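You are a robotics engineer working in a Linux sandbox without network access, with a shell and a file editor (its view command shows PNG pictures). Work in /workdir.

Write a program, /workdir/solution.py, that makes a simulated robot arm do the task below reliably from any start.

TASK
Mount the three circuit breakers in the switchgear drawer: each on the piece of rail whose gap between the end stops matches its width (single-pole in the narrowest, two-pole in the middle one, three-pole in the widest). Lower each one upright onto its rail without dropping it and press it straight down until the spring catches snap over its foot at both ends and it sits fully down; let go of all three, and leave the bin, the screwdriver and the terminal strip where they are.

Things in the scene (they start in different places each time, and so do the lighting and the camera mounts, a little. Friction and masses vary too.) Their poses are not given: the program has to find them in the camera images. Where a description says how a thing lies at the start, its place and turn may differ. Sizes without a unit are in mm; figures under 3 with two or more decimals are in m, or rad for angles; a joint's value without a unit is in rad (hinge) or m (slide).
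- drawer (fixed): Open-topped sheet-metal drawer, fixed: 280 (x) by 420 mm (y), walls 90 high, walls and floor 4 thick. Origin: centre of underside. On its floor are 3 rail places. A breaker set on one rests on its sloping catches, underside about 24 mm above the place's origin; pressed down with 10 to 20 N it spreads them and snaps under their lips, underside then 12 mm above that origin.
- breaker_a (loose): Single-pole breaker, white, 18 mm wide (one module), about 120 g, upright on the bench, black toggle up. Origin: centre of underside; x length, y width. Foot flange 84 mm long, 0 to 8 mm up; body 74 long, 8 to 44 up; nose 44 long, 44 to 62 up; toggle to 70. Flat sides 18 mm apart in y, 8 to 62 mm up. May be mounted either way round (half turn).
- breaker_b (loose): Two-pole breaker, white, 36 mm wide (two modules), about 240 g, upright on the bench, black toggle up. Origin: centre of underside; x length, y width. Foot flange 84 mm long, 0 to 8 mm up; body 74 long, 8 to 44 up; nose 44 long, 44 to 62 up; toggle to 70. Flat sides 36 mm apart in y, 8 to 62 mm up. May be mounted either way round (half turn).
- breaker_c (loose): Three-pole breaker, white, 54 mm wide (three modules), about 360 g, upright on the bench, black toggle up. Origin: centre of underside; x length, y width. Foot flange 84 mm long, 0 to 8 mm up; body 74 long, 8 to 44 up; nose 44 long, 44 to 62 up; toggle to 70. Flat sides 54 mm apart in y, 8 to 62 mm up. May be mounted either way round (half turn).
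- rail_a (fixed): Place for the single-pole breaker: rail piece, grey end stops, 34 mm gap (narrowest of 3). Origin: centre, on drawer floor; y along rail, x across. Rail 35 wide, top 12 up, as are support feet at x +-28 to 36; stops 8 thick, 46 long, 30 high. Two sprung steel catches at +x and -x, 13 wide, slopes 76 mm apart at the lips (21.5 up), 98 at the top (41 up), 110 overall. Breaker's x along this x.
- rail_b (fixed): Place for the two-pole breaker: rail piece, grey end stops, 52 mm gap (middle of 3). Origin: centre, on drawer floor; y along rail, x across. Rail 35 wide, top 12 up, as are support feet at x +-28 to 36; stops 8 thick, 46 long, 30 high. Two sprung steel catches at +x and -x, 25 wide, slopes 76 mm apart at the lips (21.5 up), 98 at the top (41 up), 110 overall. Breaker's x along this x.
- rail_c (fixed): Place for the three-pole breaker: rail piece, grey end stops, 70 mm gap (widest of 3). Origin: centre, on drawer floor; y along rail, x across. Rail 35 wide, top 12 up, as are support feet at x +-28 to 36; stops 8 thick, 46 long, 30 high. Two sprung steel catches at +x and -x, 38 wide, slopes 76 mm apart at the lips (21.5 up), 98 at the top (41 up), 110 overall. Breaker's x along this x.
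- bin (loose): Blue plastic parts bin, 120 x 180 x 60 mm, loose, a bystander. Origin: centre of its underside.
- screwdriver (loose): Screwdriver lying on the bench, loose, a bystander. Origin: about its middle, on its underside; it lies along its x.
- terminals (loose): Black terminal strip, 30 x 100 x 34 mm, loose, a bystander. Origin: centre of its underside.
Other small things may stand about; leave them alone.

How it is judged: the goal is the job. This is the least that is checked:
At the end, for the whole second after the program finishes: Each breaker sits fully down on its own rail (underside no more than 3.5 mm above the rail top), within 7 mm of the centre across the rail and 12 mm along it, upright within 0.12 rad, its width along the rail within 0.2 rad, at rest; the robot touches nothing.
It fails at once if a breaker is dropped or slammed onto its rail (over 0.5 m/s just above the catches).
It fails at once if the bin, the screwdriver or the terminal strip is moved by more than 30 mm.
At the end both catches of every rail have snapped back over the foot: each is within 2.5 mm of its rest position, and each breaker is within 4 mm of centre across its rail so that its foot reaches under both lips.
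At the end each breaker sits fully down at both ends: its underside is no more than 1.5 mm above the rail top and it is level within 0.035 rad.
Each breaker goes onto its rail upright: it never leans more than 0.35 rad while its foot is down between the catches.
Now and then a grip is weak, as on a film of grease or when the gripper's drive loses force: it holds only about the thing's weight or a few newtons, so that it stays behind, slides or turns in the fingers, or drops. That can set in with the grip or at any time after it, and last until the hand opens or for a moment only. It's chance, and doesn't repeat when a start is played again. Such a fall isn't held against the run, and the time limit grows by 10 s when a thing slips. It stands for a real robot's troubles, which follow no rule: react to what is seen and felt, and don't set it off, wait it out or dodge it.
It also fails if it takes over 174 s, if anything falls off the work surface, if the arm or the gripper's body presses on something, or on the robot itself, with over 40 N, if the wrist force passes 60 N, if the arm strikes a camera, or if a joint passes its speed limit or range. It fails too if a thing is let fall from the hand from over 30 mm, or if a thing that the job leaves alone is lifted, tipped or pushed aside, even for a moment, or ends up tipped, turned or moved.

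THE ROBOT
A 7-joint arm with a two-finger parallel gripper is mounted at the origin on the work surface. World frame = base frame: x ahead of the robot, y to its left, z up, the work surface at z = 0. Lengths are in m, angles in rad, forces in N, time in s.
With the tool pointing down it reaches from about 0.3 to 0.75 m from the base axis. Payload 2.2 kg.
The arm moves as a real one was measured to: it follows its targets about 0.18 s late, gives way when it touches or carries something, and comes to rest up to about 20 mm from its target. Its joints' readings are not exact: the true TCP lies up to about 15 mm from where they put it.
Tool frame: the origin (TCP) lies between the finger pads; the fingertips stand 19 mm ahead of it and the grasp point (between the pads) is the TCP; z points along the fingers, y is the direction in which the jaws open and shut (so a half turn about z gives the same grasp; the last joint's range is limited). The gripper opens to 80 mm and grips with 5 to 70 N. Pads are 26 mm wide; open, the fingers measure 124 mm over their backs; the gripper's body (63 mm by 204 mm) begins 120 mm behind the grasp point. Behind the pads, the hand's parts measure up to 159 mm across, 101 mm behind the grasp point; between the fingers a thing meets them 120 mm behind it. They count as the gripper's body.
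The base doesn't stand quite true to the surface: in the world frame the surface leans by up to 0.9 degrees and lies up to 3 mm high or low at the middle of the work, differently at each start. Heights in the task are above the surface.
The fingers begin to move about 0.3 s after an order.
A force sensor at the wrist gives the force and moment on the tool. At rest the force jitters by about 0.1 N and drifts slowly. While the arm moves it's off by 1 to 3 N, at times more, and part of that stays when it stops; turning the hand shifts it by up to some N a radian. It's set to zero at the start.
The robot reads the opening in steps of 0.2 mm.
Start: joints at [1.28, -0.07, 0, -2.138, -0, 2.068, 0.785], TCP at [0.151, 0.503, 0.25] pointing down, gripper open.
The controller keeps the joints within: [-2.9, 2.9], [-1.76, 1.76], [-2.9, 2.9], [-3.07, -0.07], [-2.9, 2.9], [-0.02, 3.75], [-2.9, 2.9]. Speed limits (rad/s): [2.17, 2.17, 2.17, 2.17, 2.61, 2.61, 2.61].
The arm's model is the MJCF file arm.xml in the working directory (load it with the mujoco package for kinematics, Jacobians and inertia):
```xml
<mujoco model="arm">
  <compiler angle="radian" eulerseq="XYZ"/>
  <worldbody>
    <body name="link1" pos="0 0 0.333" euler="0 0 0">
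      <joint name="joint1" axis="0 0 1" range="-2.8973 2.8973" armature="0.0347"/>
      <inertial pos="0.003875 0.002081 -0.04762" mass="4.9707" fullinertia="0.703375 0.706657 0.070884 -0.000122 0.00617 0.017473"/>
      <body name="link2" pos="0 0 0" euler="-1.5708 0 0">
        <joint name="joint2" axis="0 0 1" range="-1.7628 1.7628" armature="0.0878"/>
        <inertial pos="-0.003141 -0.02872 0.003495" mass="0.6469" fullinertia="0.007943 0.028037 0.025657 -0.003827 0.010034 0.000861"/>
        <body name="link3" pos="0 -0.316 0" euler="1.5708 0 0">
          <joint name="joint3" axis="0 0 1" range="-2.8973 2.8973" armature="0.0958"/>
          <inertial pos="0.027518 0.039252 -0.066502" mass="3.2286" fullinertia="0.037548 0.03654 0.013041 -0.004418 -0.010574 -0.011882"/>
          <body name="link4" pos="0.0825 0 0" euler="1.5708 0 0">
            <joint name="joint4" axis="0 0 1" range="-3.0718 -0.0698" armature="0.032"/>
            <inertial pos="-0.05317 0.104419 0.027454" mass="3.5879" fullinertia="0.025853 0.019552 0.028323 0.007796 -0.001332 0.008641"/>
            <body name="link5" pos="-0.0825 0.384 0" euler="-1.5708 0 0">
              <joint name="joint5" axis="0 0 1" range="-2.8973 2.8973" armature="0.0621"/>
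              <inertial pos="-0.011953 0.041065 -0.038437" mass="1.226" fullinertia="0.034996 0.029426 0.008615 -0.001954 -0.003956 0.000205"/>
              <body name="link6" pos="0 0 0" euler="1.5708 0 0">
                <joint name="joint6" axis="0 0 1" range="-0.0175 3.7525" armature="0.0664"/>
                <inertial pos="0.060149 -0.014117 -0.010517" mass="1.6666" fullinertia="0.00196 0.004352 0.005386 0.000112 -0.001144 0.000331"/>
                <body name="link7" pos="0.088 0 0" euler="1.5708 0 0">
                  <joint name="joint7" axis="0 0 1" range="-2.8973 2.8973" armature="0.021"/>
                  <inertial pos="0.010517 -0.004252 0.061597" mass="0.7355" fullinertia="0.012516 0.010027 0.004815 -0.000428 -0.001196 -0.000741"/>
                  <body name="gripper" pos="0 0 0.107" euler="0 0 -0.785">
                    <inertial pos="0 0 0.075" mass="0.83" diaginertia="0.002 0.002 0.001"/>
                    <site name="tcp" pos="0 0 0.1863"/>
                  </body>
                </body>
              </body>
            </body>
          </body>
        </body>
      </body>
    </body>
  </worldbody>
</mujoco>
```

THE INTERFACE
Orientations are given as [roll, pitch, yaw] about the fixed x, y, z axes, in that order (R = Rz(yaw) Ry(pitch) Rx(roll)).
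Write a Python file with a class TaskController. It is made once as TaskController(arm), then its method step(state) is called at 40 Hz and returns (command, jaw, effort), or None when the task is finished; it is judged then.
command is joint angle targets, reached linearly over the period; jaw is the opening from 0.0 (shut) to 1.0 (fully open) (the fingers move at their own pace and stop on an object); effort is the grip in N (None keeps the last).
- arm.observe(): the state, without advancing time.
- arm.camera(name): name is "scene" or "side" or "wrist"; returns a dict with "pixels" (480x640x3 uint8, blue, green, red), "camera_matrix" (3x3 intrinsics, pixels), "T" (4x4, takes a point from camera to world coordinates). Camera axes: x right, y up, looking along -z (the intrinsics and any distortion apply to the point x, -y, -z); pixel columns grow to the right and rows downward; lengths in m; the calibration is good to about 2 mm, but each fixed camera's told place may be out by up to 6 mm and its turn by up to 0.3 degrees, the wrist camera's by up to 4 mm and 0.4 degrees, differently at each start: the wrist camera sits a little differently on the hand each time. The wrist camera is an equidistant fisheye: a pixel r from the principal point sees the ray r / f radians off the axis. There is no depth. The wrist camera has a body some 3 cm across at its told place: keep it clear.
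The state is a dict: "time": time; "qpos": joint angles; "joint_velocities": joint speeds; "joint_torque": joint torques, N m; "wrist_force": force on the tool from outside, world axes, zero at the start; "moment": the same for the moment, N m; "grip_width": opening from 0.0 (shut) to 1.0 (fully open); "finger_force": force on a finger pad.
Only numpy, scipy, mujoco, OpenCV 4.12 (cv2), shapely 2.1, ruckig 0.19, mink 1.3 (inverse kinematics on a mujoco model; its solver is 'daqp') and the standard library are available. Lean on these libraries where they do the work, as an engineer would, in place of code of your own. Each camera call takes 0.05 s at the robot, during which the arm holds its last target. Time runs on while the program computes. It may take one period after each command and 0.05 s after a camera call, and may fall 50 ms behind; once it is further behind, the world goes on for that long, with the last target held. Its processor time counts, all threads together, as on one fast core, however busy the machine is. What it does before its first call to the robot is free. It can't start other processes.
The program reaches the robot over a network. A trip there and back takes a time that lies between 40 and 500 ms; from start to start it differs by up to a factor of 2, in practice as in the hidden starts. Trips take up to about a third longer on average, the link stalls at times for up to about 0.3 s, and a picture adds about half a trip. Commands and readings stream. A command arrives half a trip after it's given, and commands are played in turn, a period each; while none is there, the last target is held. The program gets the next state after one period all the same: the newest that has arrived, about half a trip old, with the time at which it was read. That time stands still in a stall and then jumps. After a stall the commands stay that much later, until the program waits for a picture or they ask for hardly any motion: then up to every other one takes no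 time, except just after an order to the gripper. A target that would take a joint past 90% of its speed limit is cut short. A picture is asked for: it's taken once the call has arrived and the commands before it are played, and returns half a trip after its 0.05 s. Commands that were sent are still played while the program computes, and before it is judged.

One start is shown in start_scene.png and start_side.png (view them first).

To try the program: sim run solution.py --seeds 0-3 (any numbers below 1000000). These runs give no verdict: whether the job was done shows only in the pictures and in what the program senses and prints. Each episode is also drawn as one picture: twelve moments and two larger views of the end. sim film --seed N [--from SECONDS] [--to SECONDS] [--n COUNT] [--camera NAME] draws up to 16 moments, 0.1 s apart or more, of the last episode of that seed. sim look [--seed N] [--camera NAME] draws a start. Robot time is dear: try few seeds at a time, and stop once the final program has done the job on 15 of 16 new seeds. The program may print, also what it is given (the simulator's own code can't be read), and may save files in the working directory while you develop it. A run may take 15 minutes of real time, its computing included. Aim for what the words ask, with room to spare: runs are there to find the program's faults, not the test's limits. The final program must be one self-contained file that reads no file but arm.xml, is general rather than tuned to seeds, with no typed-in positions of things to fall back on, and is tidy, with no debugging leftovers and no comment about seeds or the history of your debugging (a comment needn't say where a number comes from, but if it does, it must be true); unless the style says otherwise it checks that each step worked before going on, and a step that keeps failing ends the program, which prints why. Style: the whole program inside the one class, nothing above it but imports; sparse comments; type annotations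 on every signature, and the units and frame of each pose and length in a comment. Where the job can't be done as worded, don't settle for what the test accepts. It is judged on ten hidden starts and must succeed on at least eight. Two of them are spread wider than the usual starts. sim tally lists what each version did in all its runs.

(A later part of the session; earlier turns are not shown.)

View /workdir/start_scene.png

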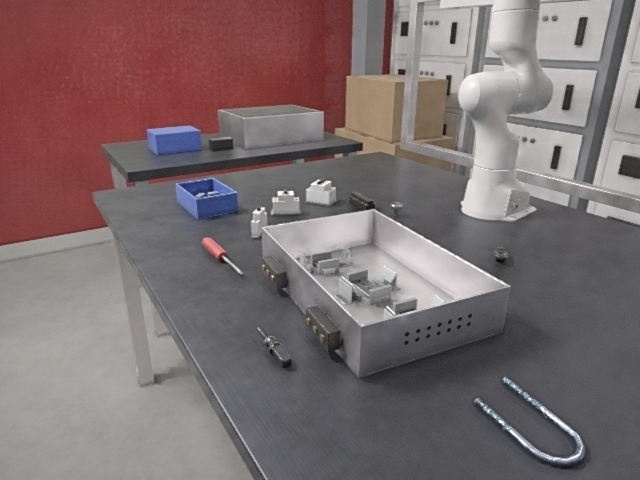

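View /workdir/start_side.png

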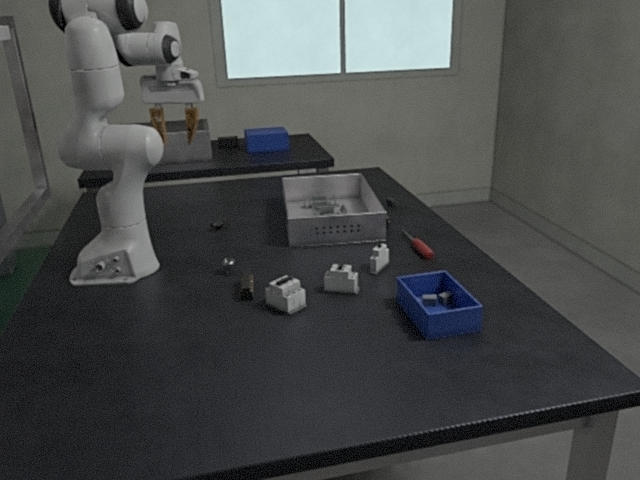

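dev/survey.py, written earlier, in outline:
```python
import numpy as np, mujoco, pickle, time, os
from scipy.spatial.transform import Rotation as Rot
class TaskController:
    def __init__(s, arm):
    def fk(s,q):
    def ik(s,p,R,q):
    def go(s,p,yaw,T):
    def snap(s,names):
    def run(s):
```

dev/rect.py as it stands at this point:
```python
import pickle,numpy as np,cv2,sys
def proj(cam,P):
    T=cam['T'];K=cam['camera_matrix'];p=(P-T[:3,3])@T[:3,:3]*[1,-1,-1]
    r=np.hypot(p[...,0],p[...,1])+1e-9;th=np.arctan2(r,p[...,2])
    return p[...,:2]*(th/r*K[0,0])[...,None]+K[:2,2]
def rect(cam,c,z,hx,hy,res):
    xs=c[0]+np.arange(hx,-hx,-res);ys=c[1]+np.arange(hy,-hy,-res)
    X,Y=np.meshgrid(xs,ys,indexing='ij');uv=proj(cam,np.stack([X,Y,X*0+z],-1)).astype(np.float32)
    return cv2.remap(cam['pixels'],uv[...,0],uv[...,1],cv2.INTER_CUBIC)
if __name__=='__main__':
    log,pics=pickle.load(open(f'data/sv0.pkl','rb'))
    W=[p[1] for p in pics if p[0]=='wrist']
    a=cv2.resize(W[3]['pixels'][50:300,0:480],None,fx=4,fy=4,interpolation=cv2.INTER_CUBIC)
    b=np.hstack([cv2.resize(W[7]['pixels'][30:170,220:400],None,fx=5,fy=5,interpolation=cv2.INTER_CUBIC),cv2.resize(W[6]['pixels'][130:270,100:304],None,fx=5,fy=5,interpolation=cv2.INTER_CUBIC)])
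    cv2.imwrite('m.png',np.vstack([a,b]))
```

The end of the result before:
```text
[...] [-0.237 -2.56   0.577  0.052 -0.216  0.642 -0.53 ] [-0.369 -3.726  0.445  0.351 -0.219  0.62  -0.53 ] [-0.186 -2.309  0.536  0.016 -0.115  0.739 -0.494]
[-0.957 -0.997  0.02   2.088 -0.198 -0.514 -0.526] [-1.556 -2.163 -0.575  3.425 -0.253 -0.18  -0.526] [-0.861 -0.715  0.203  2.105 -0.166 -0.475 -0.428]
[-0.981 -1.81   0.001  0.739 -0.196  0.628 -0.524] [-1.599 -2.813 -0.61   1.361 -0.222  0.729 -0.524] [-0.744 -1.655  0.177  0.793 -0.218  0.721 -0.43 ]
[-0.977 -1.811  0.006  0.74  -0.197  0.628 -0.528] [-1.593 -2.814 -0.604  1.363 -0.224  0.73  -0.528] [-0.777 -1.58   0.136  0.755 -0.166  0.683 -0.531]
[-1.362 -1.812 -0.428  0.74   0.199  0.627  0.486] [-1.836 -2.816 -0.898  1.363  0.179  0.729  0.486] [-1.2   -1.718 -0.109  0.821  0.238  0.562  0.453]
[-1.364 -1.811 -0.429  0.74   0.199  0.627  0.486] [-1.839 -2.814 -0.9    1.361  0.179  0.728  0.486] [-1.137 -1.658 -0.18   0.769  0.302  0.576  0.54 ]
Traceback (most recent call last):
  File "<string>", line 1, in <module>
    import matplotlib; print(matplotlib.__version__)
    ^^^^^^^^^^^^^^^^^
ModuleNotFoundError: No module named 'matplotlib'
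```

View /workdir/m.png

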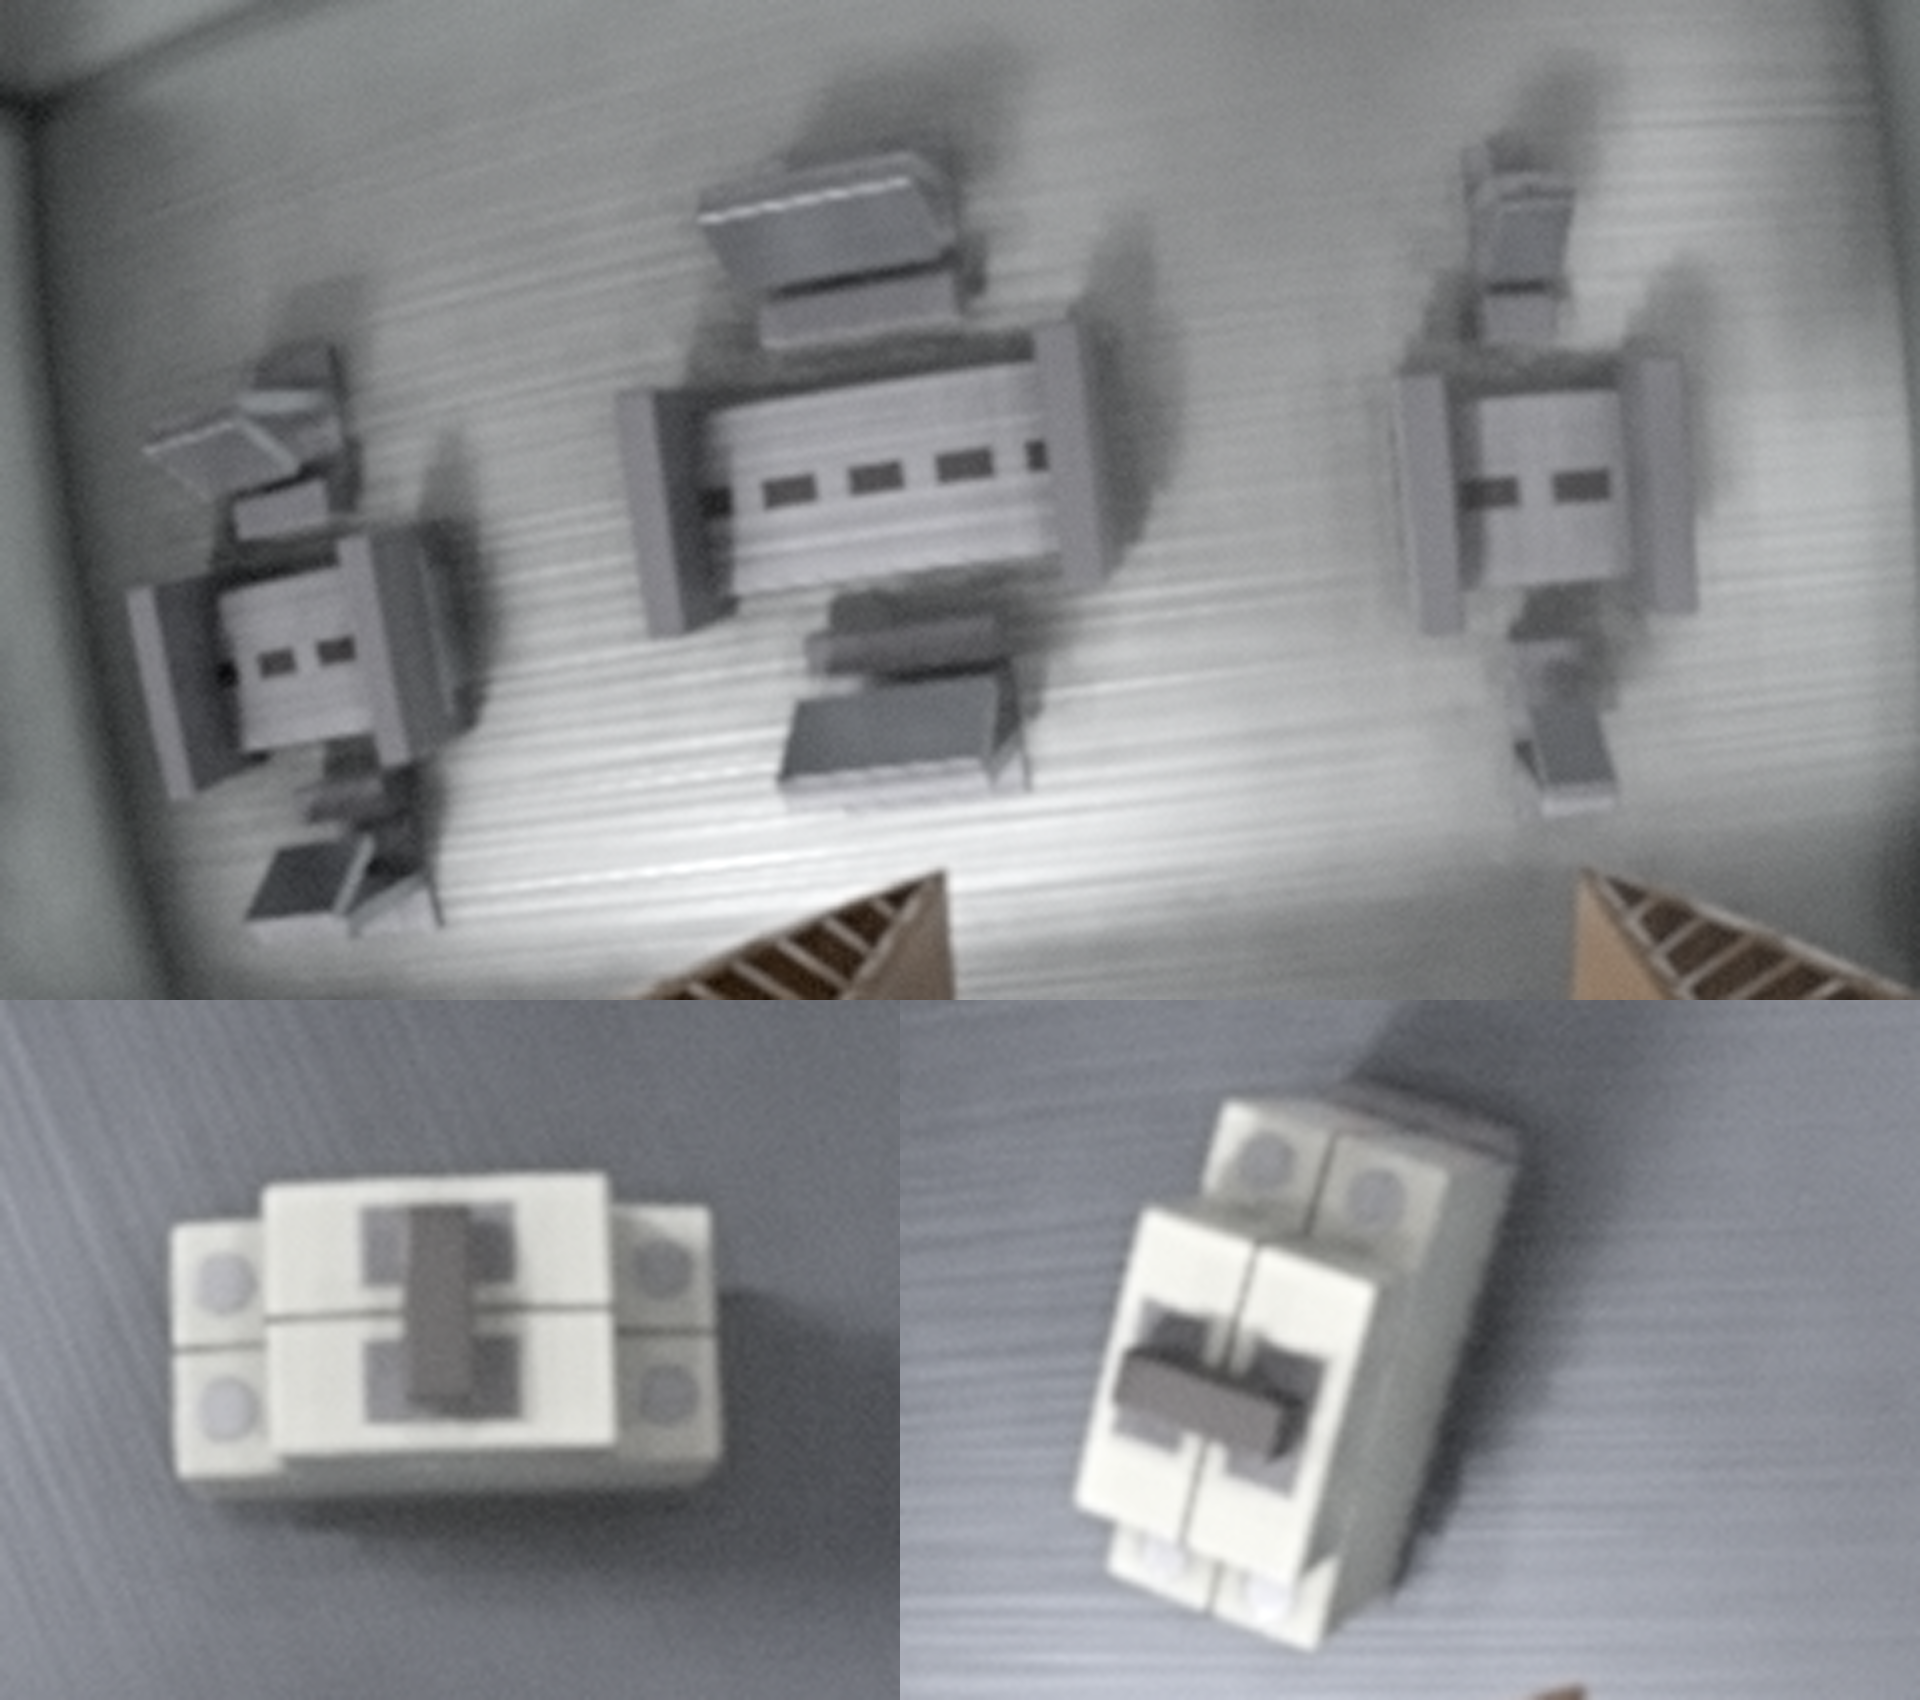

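```bash
cd /workdir; cat > dev/idrun.py <<'EOF'
import sys
exec(open('dev/survey.py').read().replace('class TaskController','class Base'))
class TaskController(Base):
    def wig(s,T,amp,seed):
        rng=np.random.default_rng(seed); q0=s.q.copy(); f=rng.permutation(np.linspace(0.13,0.3,7))
        for i in range(int(T*40)):
            t=i/40; w=min(1,t/1.0,(T-t)/1.0)
            s.q=q0+amp*w*np.sin(2*np.pi*f*t); yield
    def run(s):
        s.q=np.array(s.st['qpos'])
        yield from s.go((0.5,0.2,0.22),0,2)
        yield from s.wig(14,np.array([.06,.06,.06,.08,.08,.08,.1]),0)
        yield from s.go((0.65,-0.2,0.22),0.8,2)
        yield from s.wig(12,np.array([.06,.06,.06,.08,.08,.08,.1]),1)
        yield from s.go((0.38,-0.2,0.2),-0.8,2)
        yield from s.wig(10,np.array([.06,.06,.06,.08,.08,.08,.1]),2)
EOF
cat dev/survey.py | sed 's/class TaskController/class Base/' > dev/tmp.py; tail -n +3 dev/idrun.py >> dev/tmp.py; sim run dev/tmp.py --seeds 3
python - <<'EOF'
import sys; sys.path.insert(0,'dev')
from rect import *
log,pics=pickle.load(open(f'data/sv0.pkl','rb'))
W=[p[1] for p in pics if p[0]=='wrist']
cv2.imwrite('m.png',np.vstack([rect(W[i],(0.57,0.2),0.016,0.11,0.24,0.00025) for i in (2,3)]))
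EOF
```

View /workdir/m.png

```text
seed 3: ran (46.46 s)
  peaks (forces smoothed over 0.04 s; joint_speed as a share of its limit): {'wrist_N': 1.15, 'joint_speed': 0.53}
  printed:
    saved 2
seed 3 drawn, picture: /workdir/pics/film_3_3.png
1 run
```

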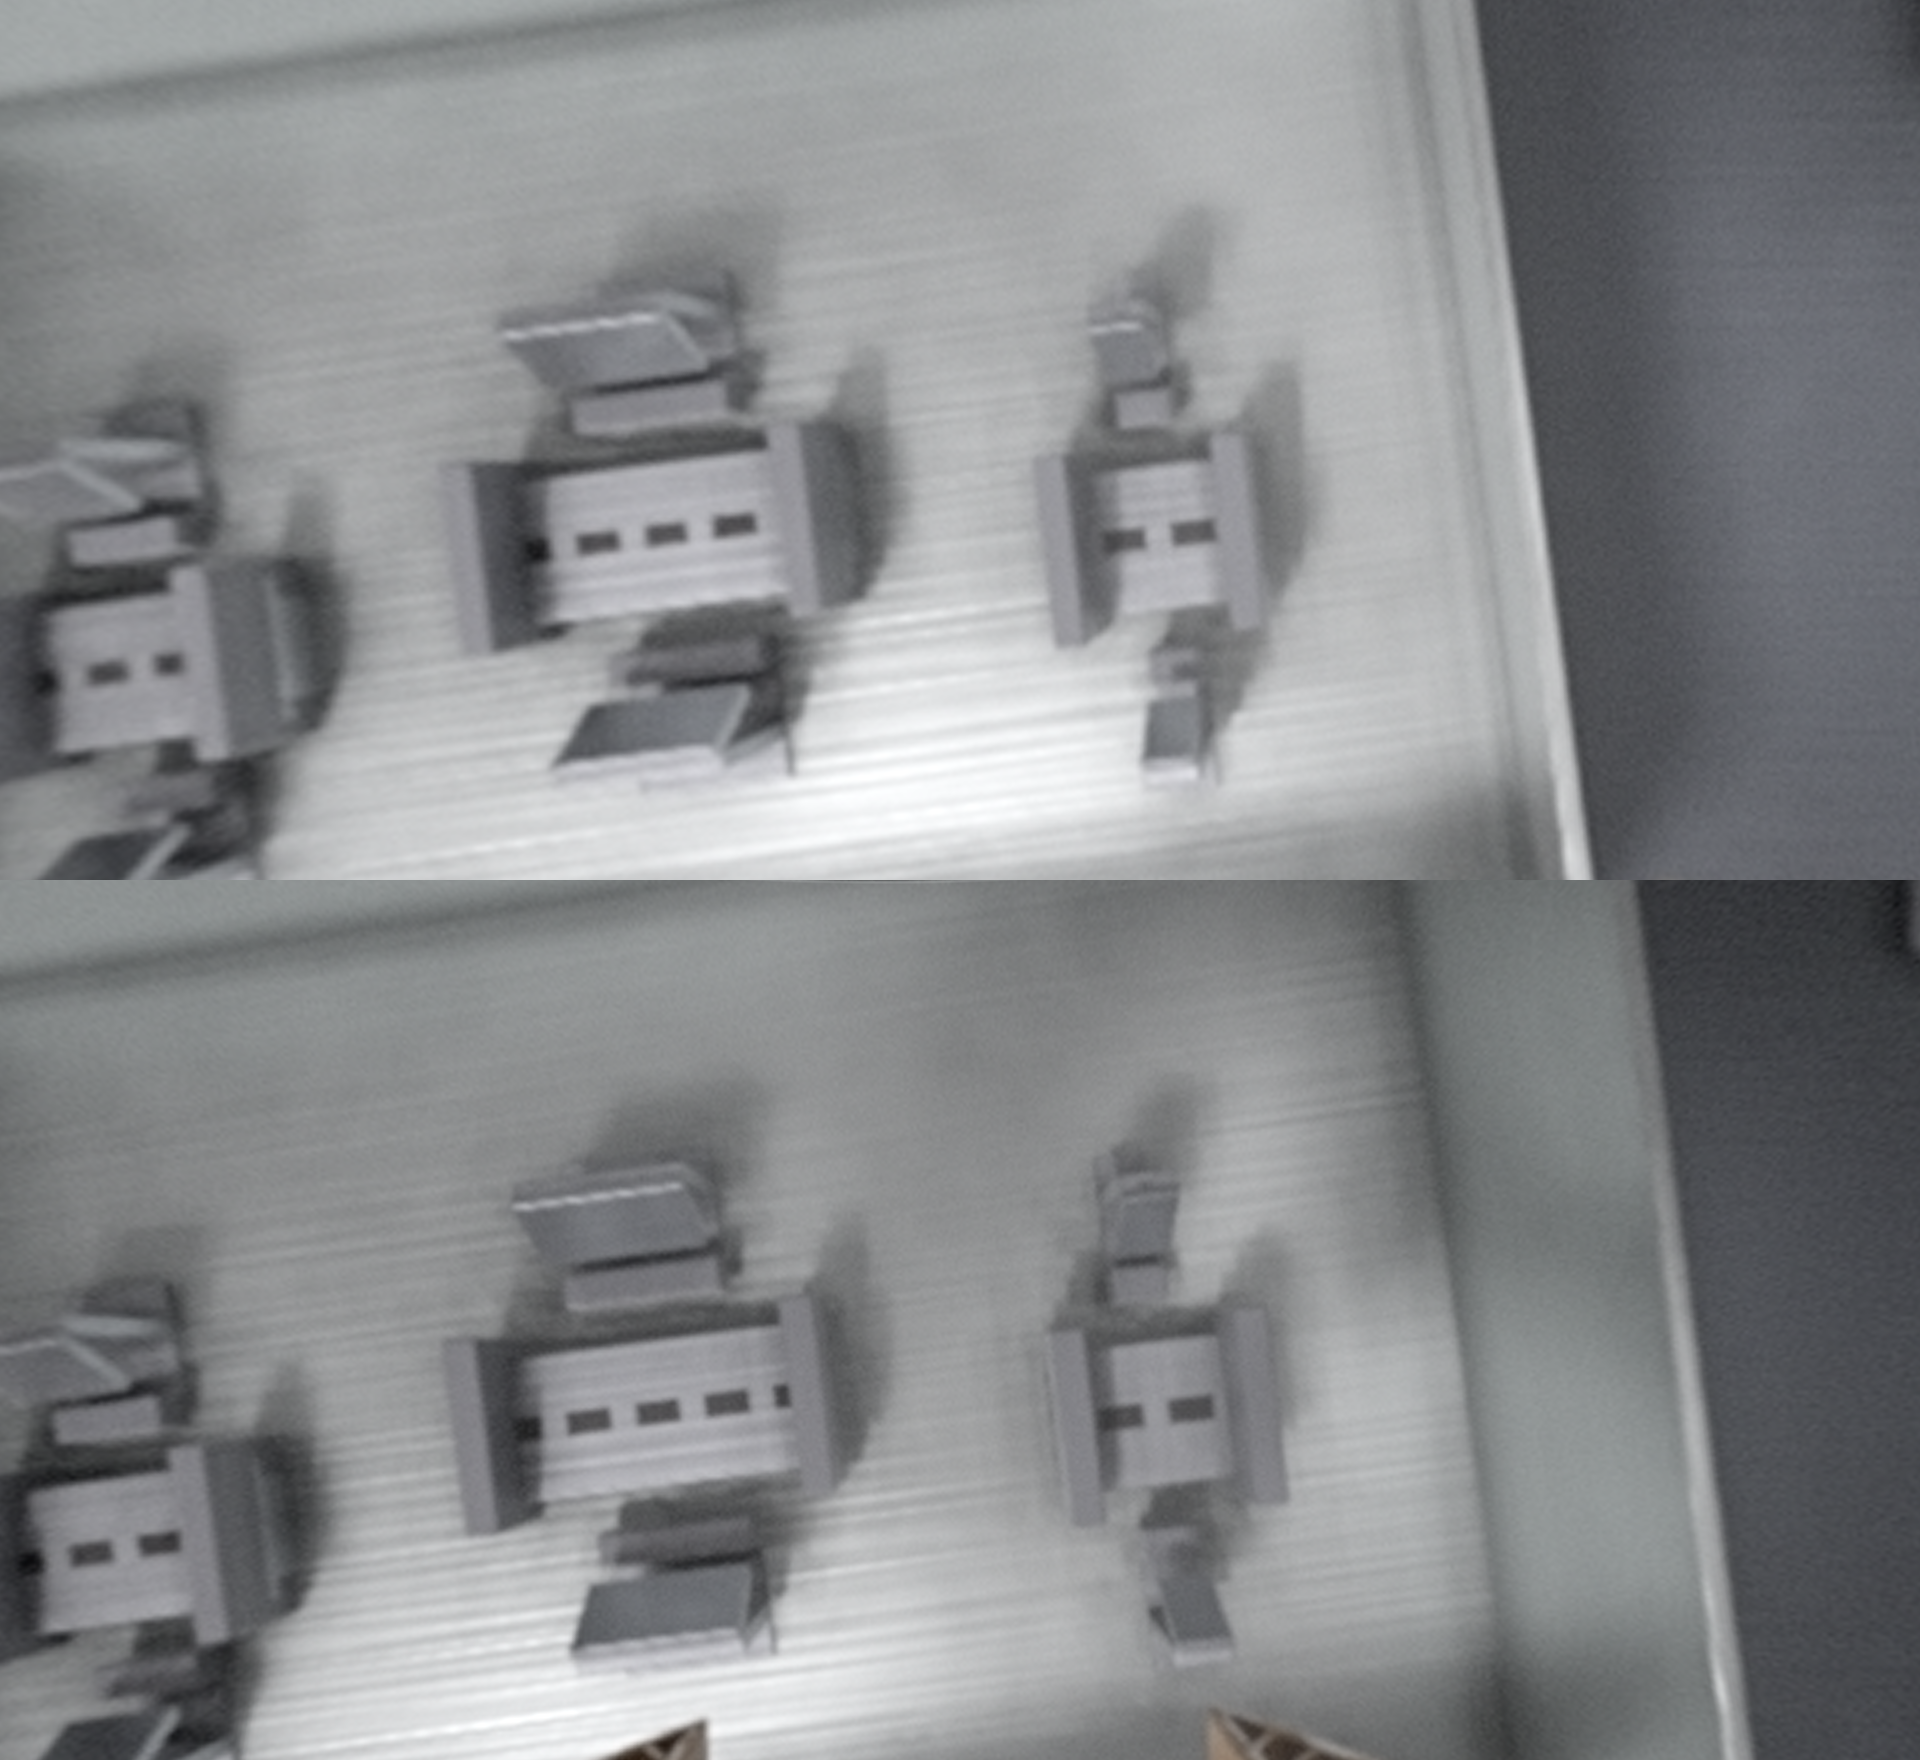

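```bash
cd /workdir; cat > dev/id2.py <<'EOF'
import pickle,numpy as np,cv2,sys
sys.path.insert(0,'dev')
from survey import *
from scipy.optimize import least_squares
from scipy.signal import savgol_filter
np.set_printoptions(precision=3,suppress=True,linewidth=170)
c=TaskController(None)
log,pics=pickle.load(open(f'data/sv2.pkl','rb'))
t=np.array([l[0]['time'] for l in log]);Q=np.array([l[0]['qpos'] for l in log]);U=np.array([l[1] for l in log]);TAU=np.array([l[0]['joint_torque'] for l in log]);V=np.array([l[0]['joint_velocities'] for l in log])
lag=np.arange(len(t))*0.025-t
print(np.round(lag[::20],3))
tt,idx=np.unique(t,return_index=True);Q=Q[idx];TAU=TAU[idx];V=V[idx]
tu=np.arange(0,tt[-1],0.025); I=lambda A:np.stack([np.interp(tu,tt,a) for a in A.T],1)
ok=np.isin(np.round(tu/0.025),np.round(tt/0.025))
Q,TAU,V=I(Q),I(TAU),I(V)
A=savgol_filter(V,9,2,deriv=1,delta=0.025,axis=0);Vs=savgol_filter(V,7,2,axis=0)
G=[];JS=[];ID=[];ZS=[]
for q,v,a in zip(Q,Vs,A):
    c.d.qpos[:]=q;c.d.qvel[:]=v;mujoco.mj_forward(c.m,c.d);G.append(c.d.qfrc_bias.copy())
    M=np.zeros(7);mujoco.mj_mulM(c.m,c.d,M,a);ID.append(M)
    J=np.zeros((6,7)); mujoco.mj_jacSite(c.m,c.d,J[:3],J[3:],0);JS.append(J);ZS.append(c.d.site_xmat[0].reshape(3,3)[:,2].copy())
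G,JS,ID,ZS=map(np.array,(G,JS,ID,ZS))
R=TAU-G-ID
for j in range(7):
    m=ok&(abs(Vs[:,j])>0.015)
    X=np.stack([np.ones(m.sum()),np.sign(Vs[m,j]),Vs[m,j],G[m,j],np.sign(Vs[m,j])*abs(G[m,j])],1)
    if j in(0,6):X=X[:,:3]
    for XX in (X[:,:2],X[:,:3],X):
        b=np.linalg.lstsq(XX,R[m,j],rcond=None)[0];print(j,m.sum(),b,np.std(XX@b-R[m,j]).round(3),end='   ')
    print()
pickle.dump((tu,Q,Vs,TAU,G,JS,ZS,U,ok,R),open('data/id.pkl','wb'))
ti=np.arange(len(U))*0.025
def res(p,m,dl):
    u=np.stack([np.interp(tu[m]-dl,ti,a) for a in U.T],1);e=u-Q[m]
    J=JS[m].copy();r=-p[0]*ZS[m];J[:,:3]+=np.cross(J[:,3:].transpose(0,2,1),r[:,None]).transpose(0,2,1)
    kx=np.repeat(p[1:3],3);dx=np.repeat(p[3:5],3)
    f=kx*np.einsum('nij,nj->ni',J,e)-dx*np.einsum('nij,nj->ni',J,Vs[m])
    return (p[5:12]*e-p[12:19]*Vs[m]+np.einsum('nij,ni->nj',J,f)+p[19:26]-(TAU-G)[m]).ravel()
p0=np.r_[0.1863,400,15,37,2,40,30,50,25,35,25,10,4,6,5,5,3,2,1,np.zeros(7)]
for a in range(0,45,3):
    m=ok&(tu>a)&(tu<a+3);ds=np.arange(0,0.9,0.005);e=[np.std(res(p0,m,d)) for d in ds];print(a,ds[np.argmin(e)],min(e))
EOF
python dev/id2.py
```

```text
[0.    0.158 0.158 0.158 0.158 0.158 0.158 0.158 0.158 0.158 0.158 0.158 0.158 0.158 0.158 0.158 0.158 0.158 0.158 0.158 0.158 0.158 0.158 0.158 0.158 0.158 0.158 0.158
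 0.158 0.158 0.158 0.158 0.158 0.158 0.158 0.158 0.158 0.158 0.158 0.158 0.158 0.158 0.158 0.158 0.158 0.158 0.158 0.158 0.158 0.158 0.158 0.158 0.158 0.158 0.158 0.158
 0.158 0.158 0.158 0.158 0.158 0.158 0.158 0.158 0.158 0.158 0.158 0.158 0.158 0.158 0.158 0.158 0.158 0.158 0.158 0.158 0.158 0.158 0.158 0.158 0.158 0.158 0.158 0.158
 0.158 0.158 0.158 0.158 0.158 0.158]
0 1194 [-0.752  0.892] 0.326   0 1194 [-0.755  0.903 -0.096] 0.326   0 1194 [-0.755  0.903 -0.096] 0.326   
1 1132 [-2.095  1.186] 0.339   1 1132 [-2.1   1.21 -0.25] 0.338   1 1132 [-1.08   1.143 -0.29   0.032  0.004] 0.179   
2 1034 [-0.158  0.785] 0.267   2 1034 [-0.158  0.797 -0.207] 0.267   2 1034 [-0.167  0.651  0.917  0.118  0.342] 0.247   
3 1127 [1.012 1.073] 0.125   3 1127 [ 1.011  1.08  -0.05 ] 0.125   3 1127 [-1.2    0.73  -0.035  0.099  0.015] 0.103   
4 908 [0.036 0.854] 0.078   4 908 [ 0.036  0.866 -0.133] 0.078   4 908 [ 0.412  0.812 -0.077 -0.688  0.1  ] 0.054   
5 1100 [0.026 0.583] 0.065   5 1100 [ 0.027  0.591 -0.098] 0.065   5 1100 [-0.391  0.604  0.055  0.177 -0.009] 0.059   
6 1114 [0.002 0.528] 0.055   6 1114 [0.002 0.521 0.041] 0.054   6 1114 [0.002 0.521 0.041] 0.054   
0 0.25 0.21132985276338162
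3 0.245 0.17941876976887167
6 0.245 0.176678440116851
9 0.25 0.18261243782523265
12 0.245 0.18903737748725838
15 0.25 0.17208478150478584
18 0.25 0.18702120390634605
21 0.24 0.17092231848627606
24 0.24 0.19587339247959804
27 0.23 0.19209863640142966
30 0.24 0.18432145437858952
33 0.245 0.24510801367889384
36 0.245 0.13499933040726927
39 0.245 0.14816619594345873
42 0.245 0.1308886063897538
```

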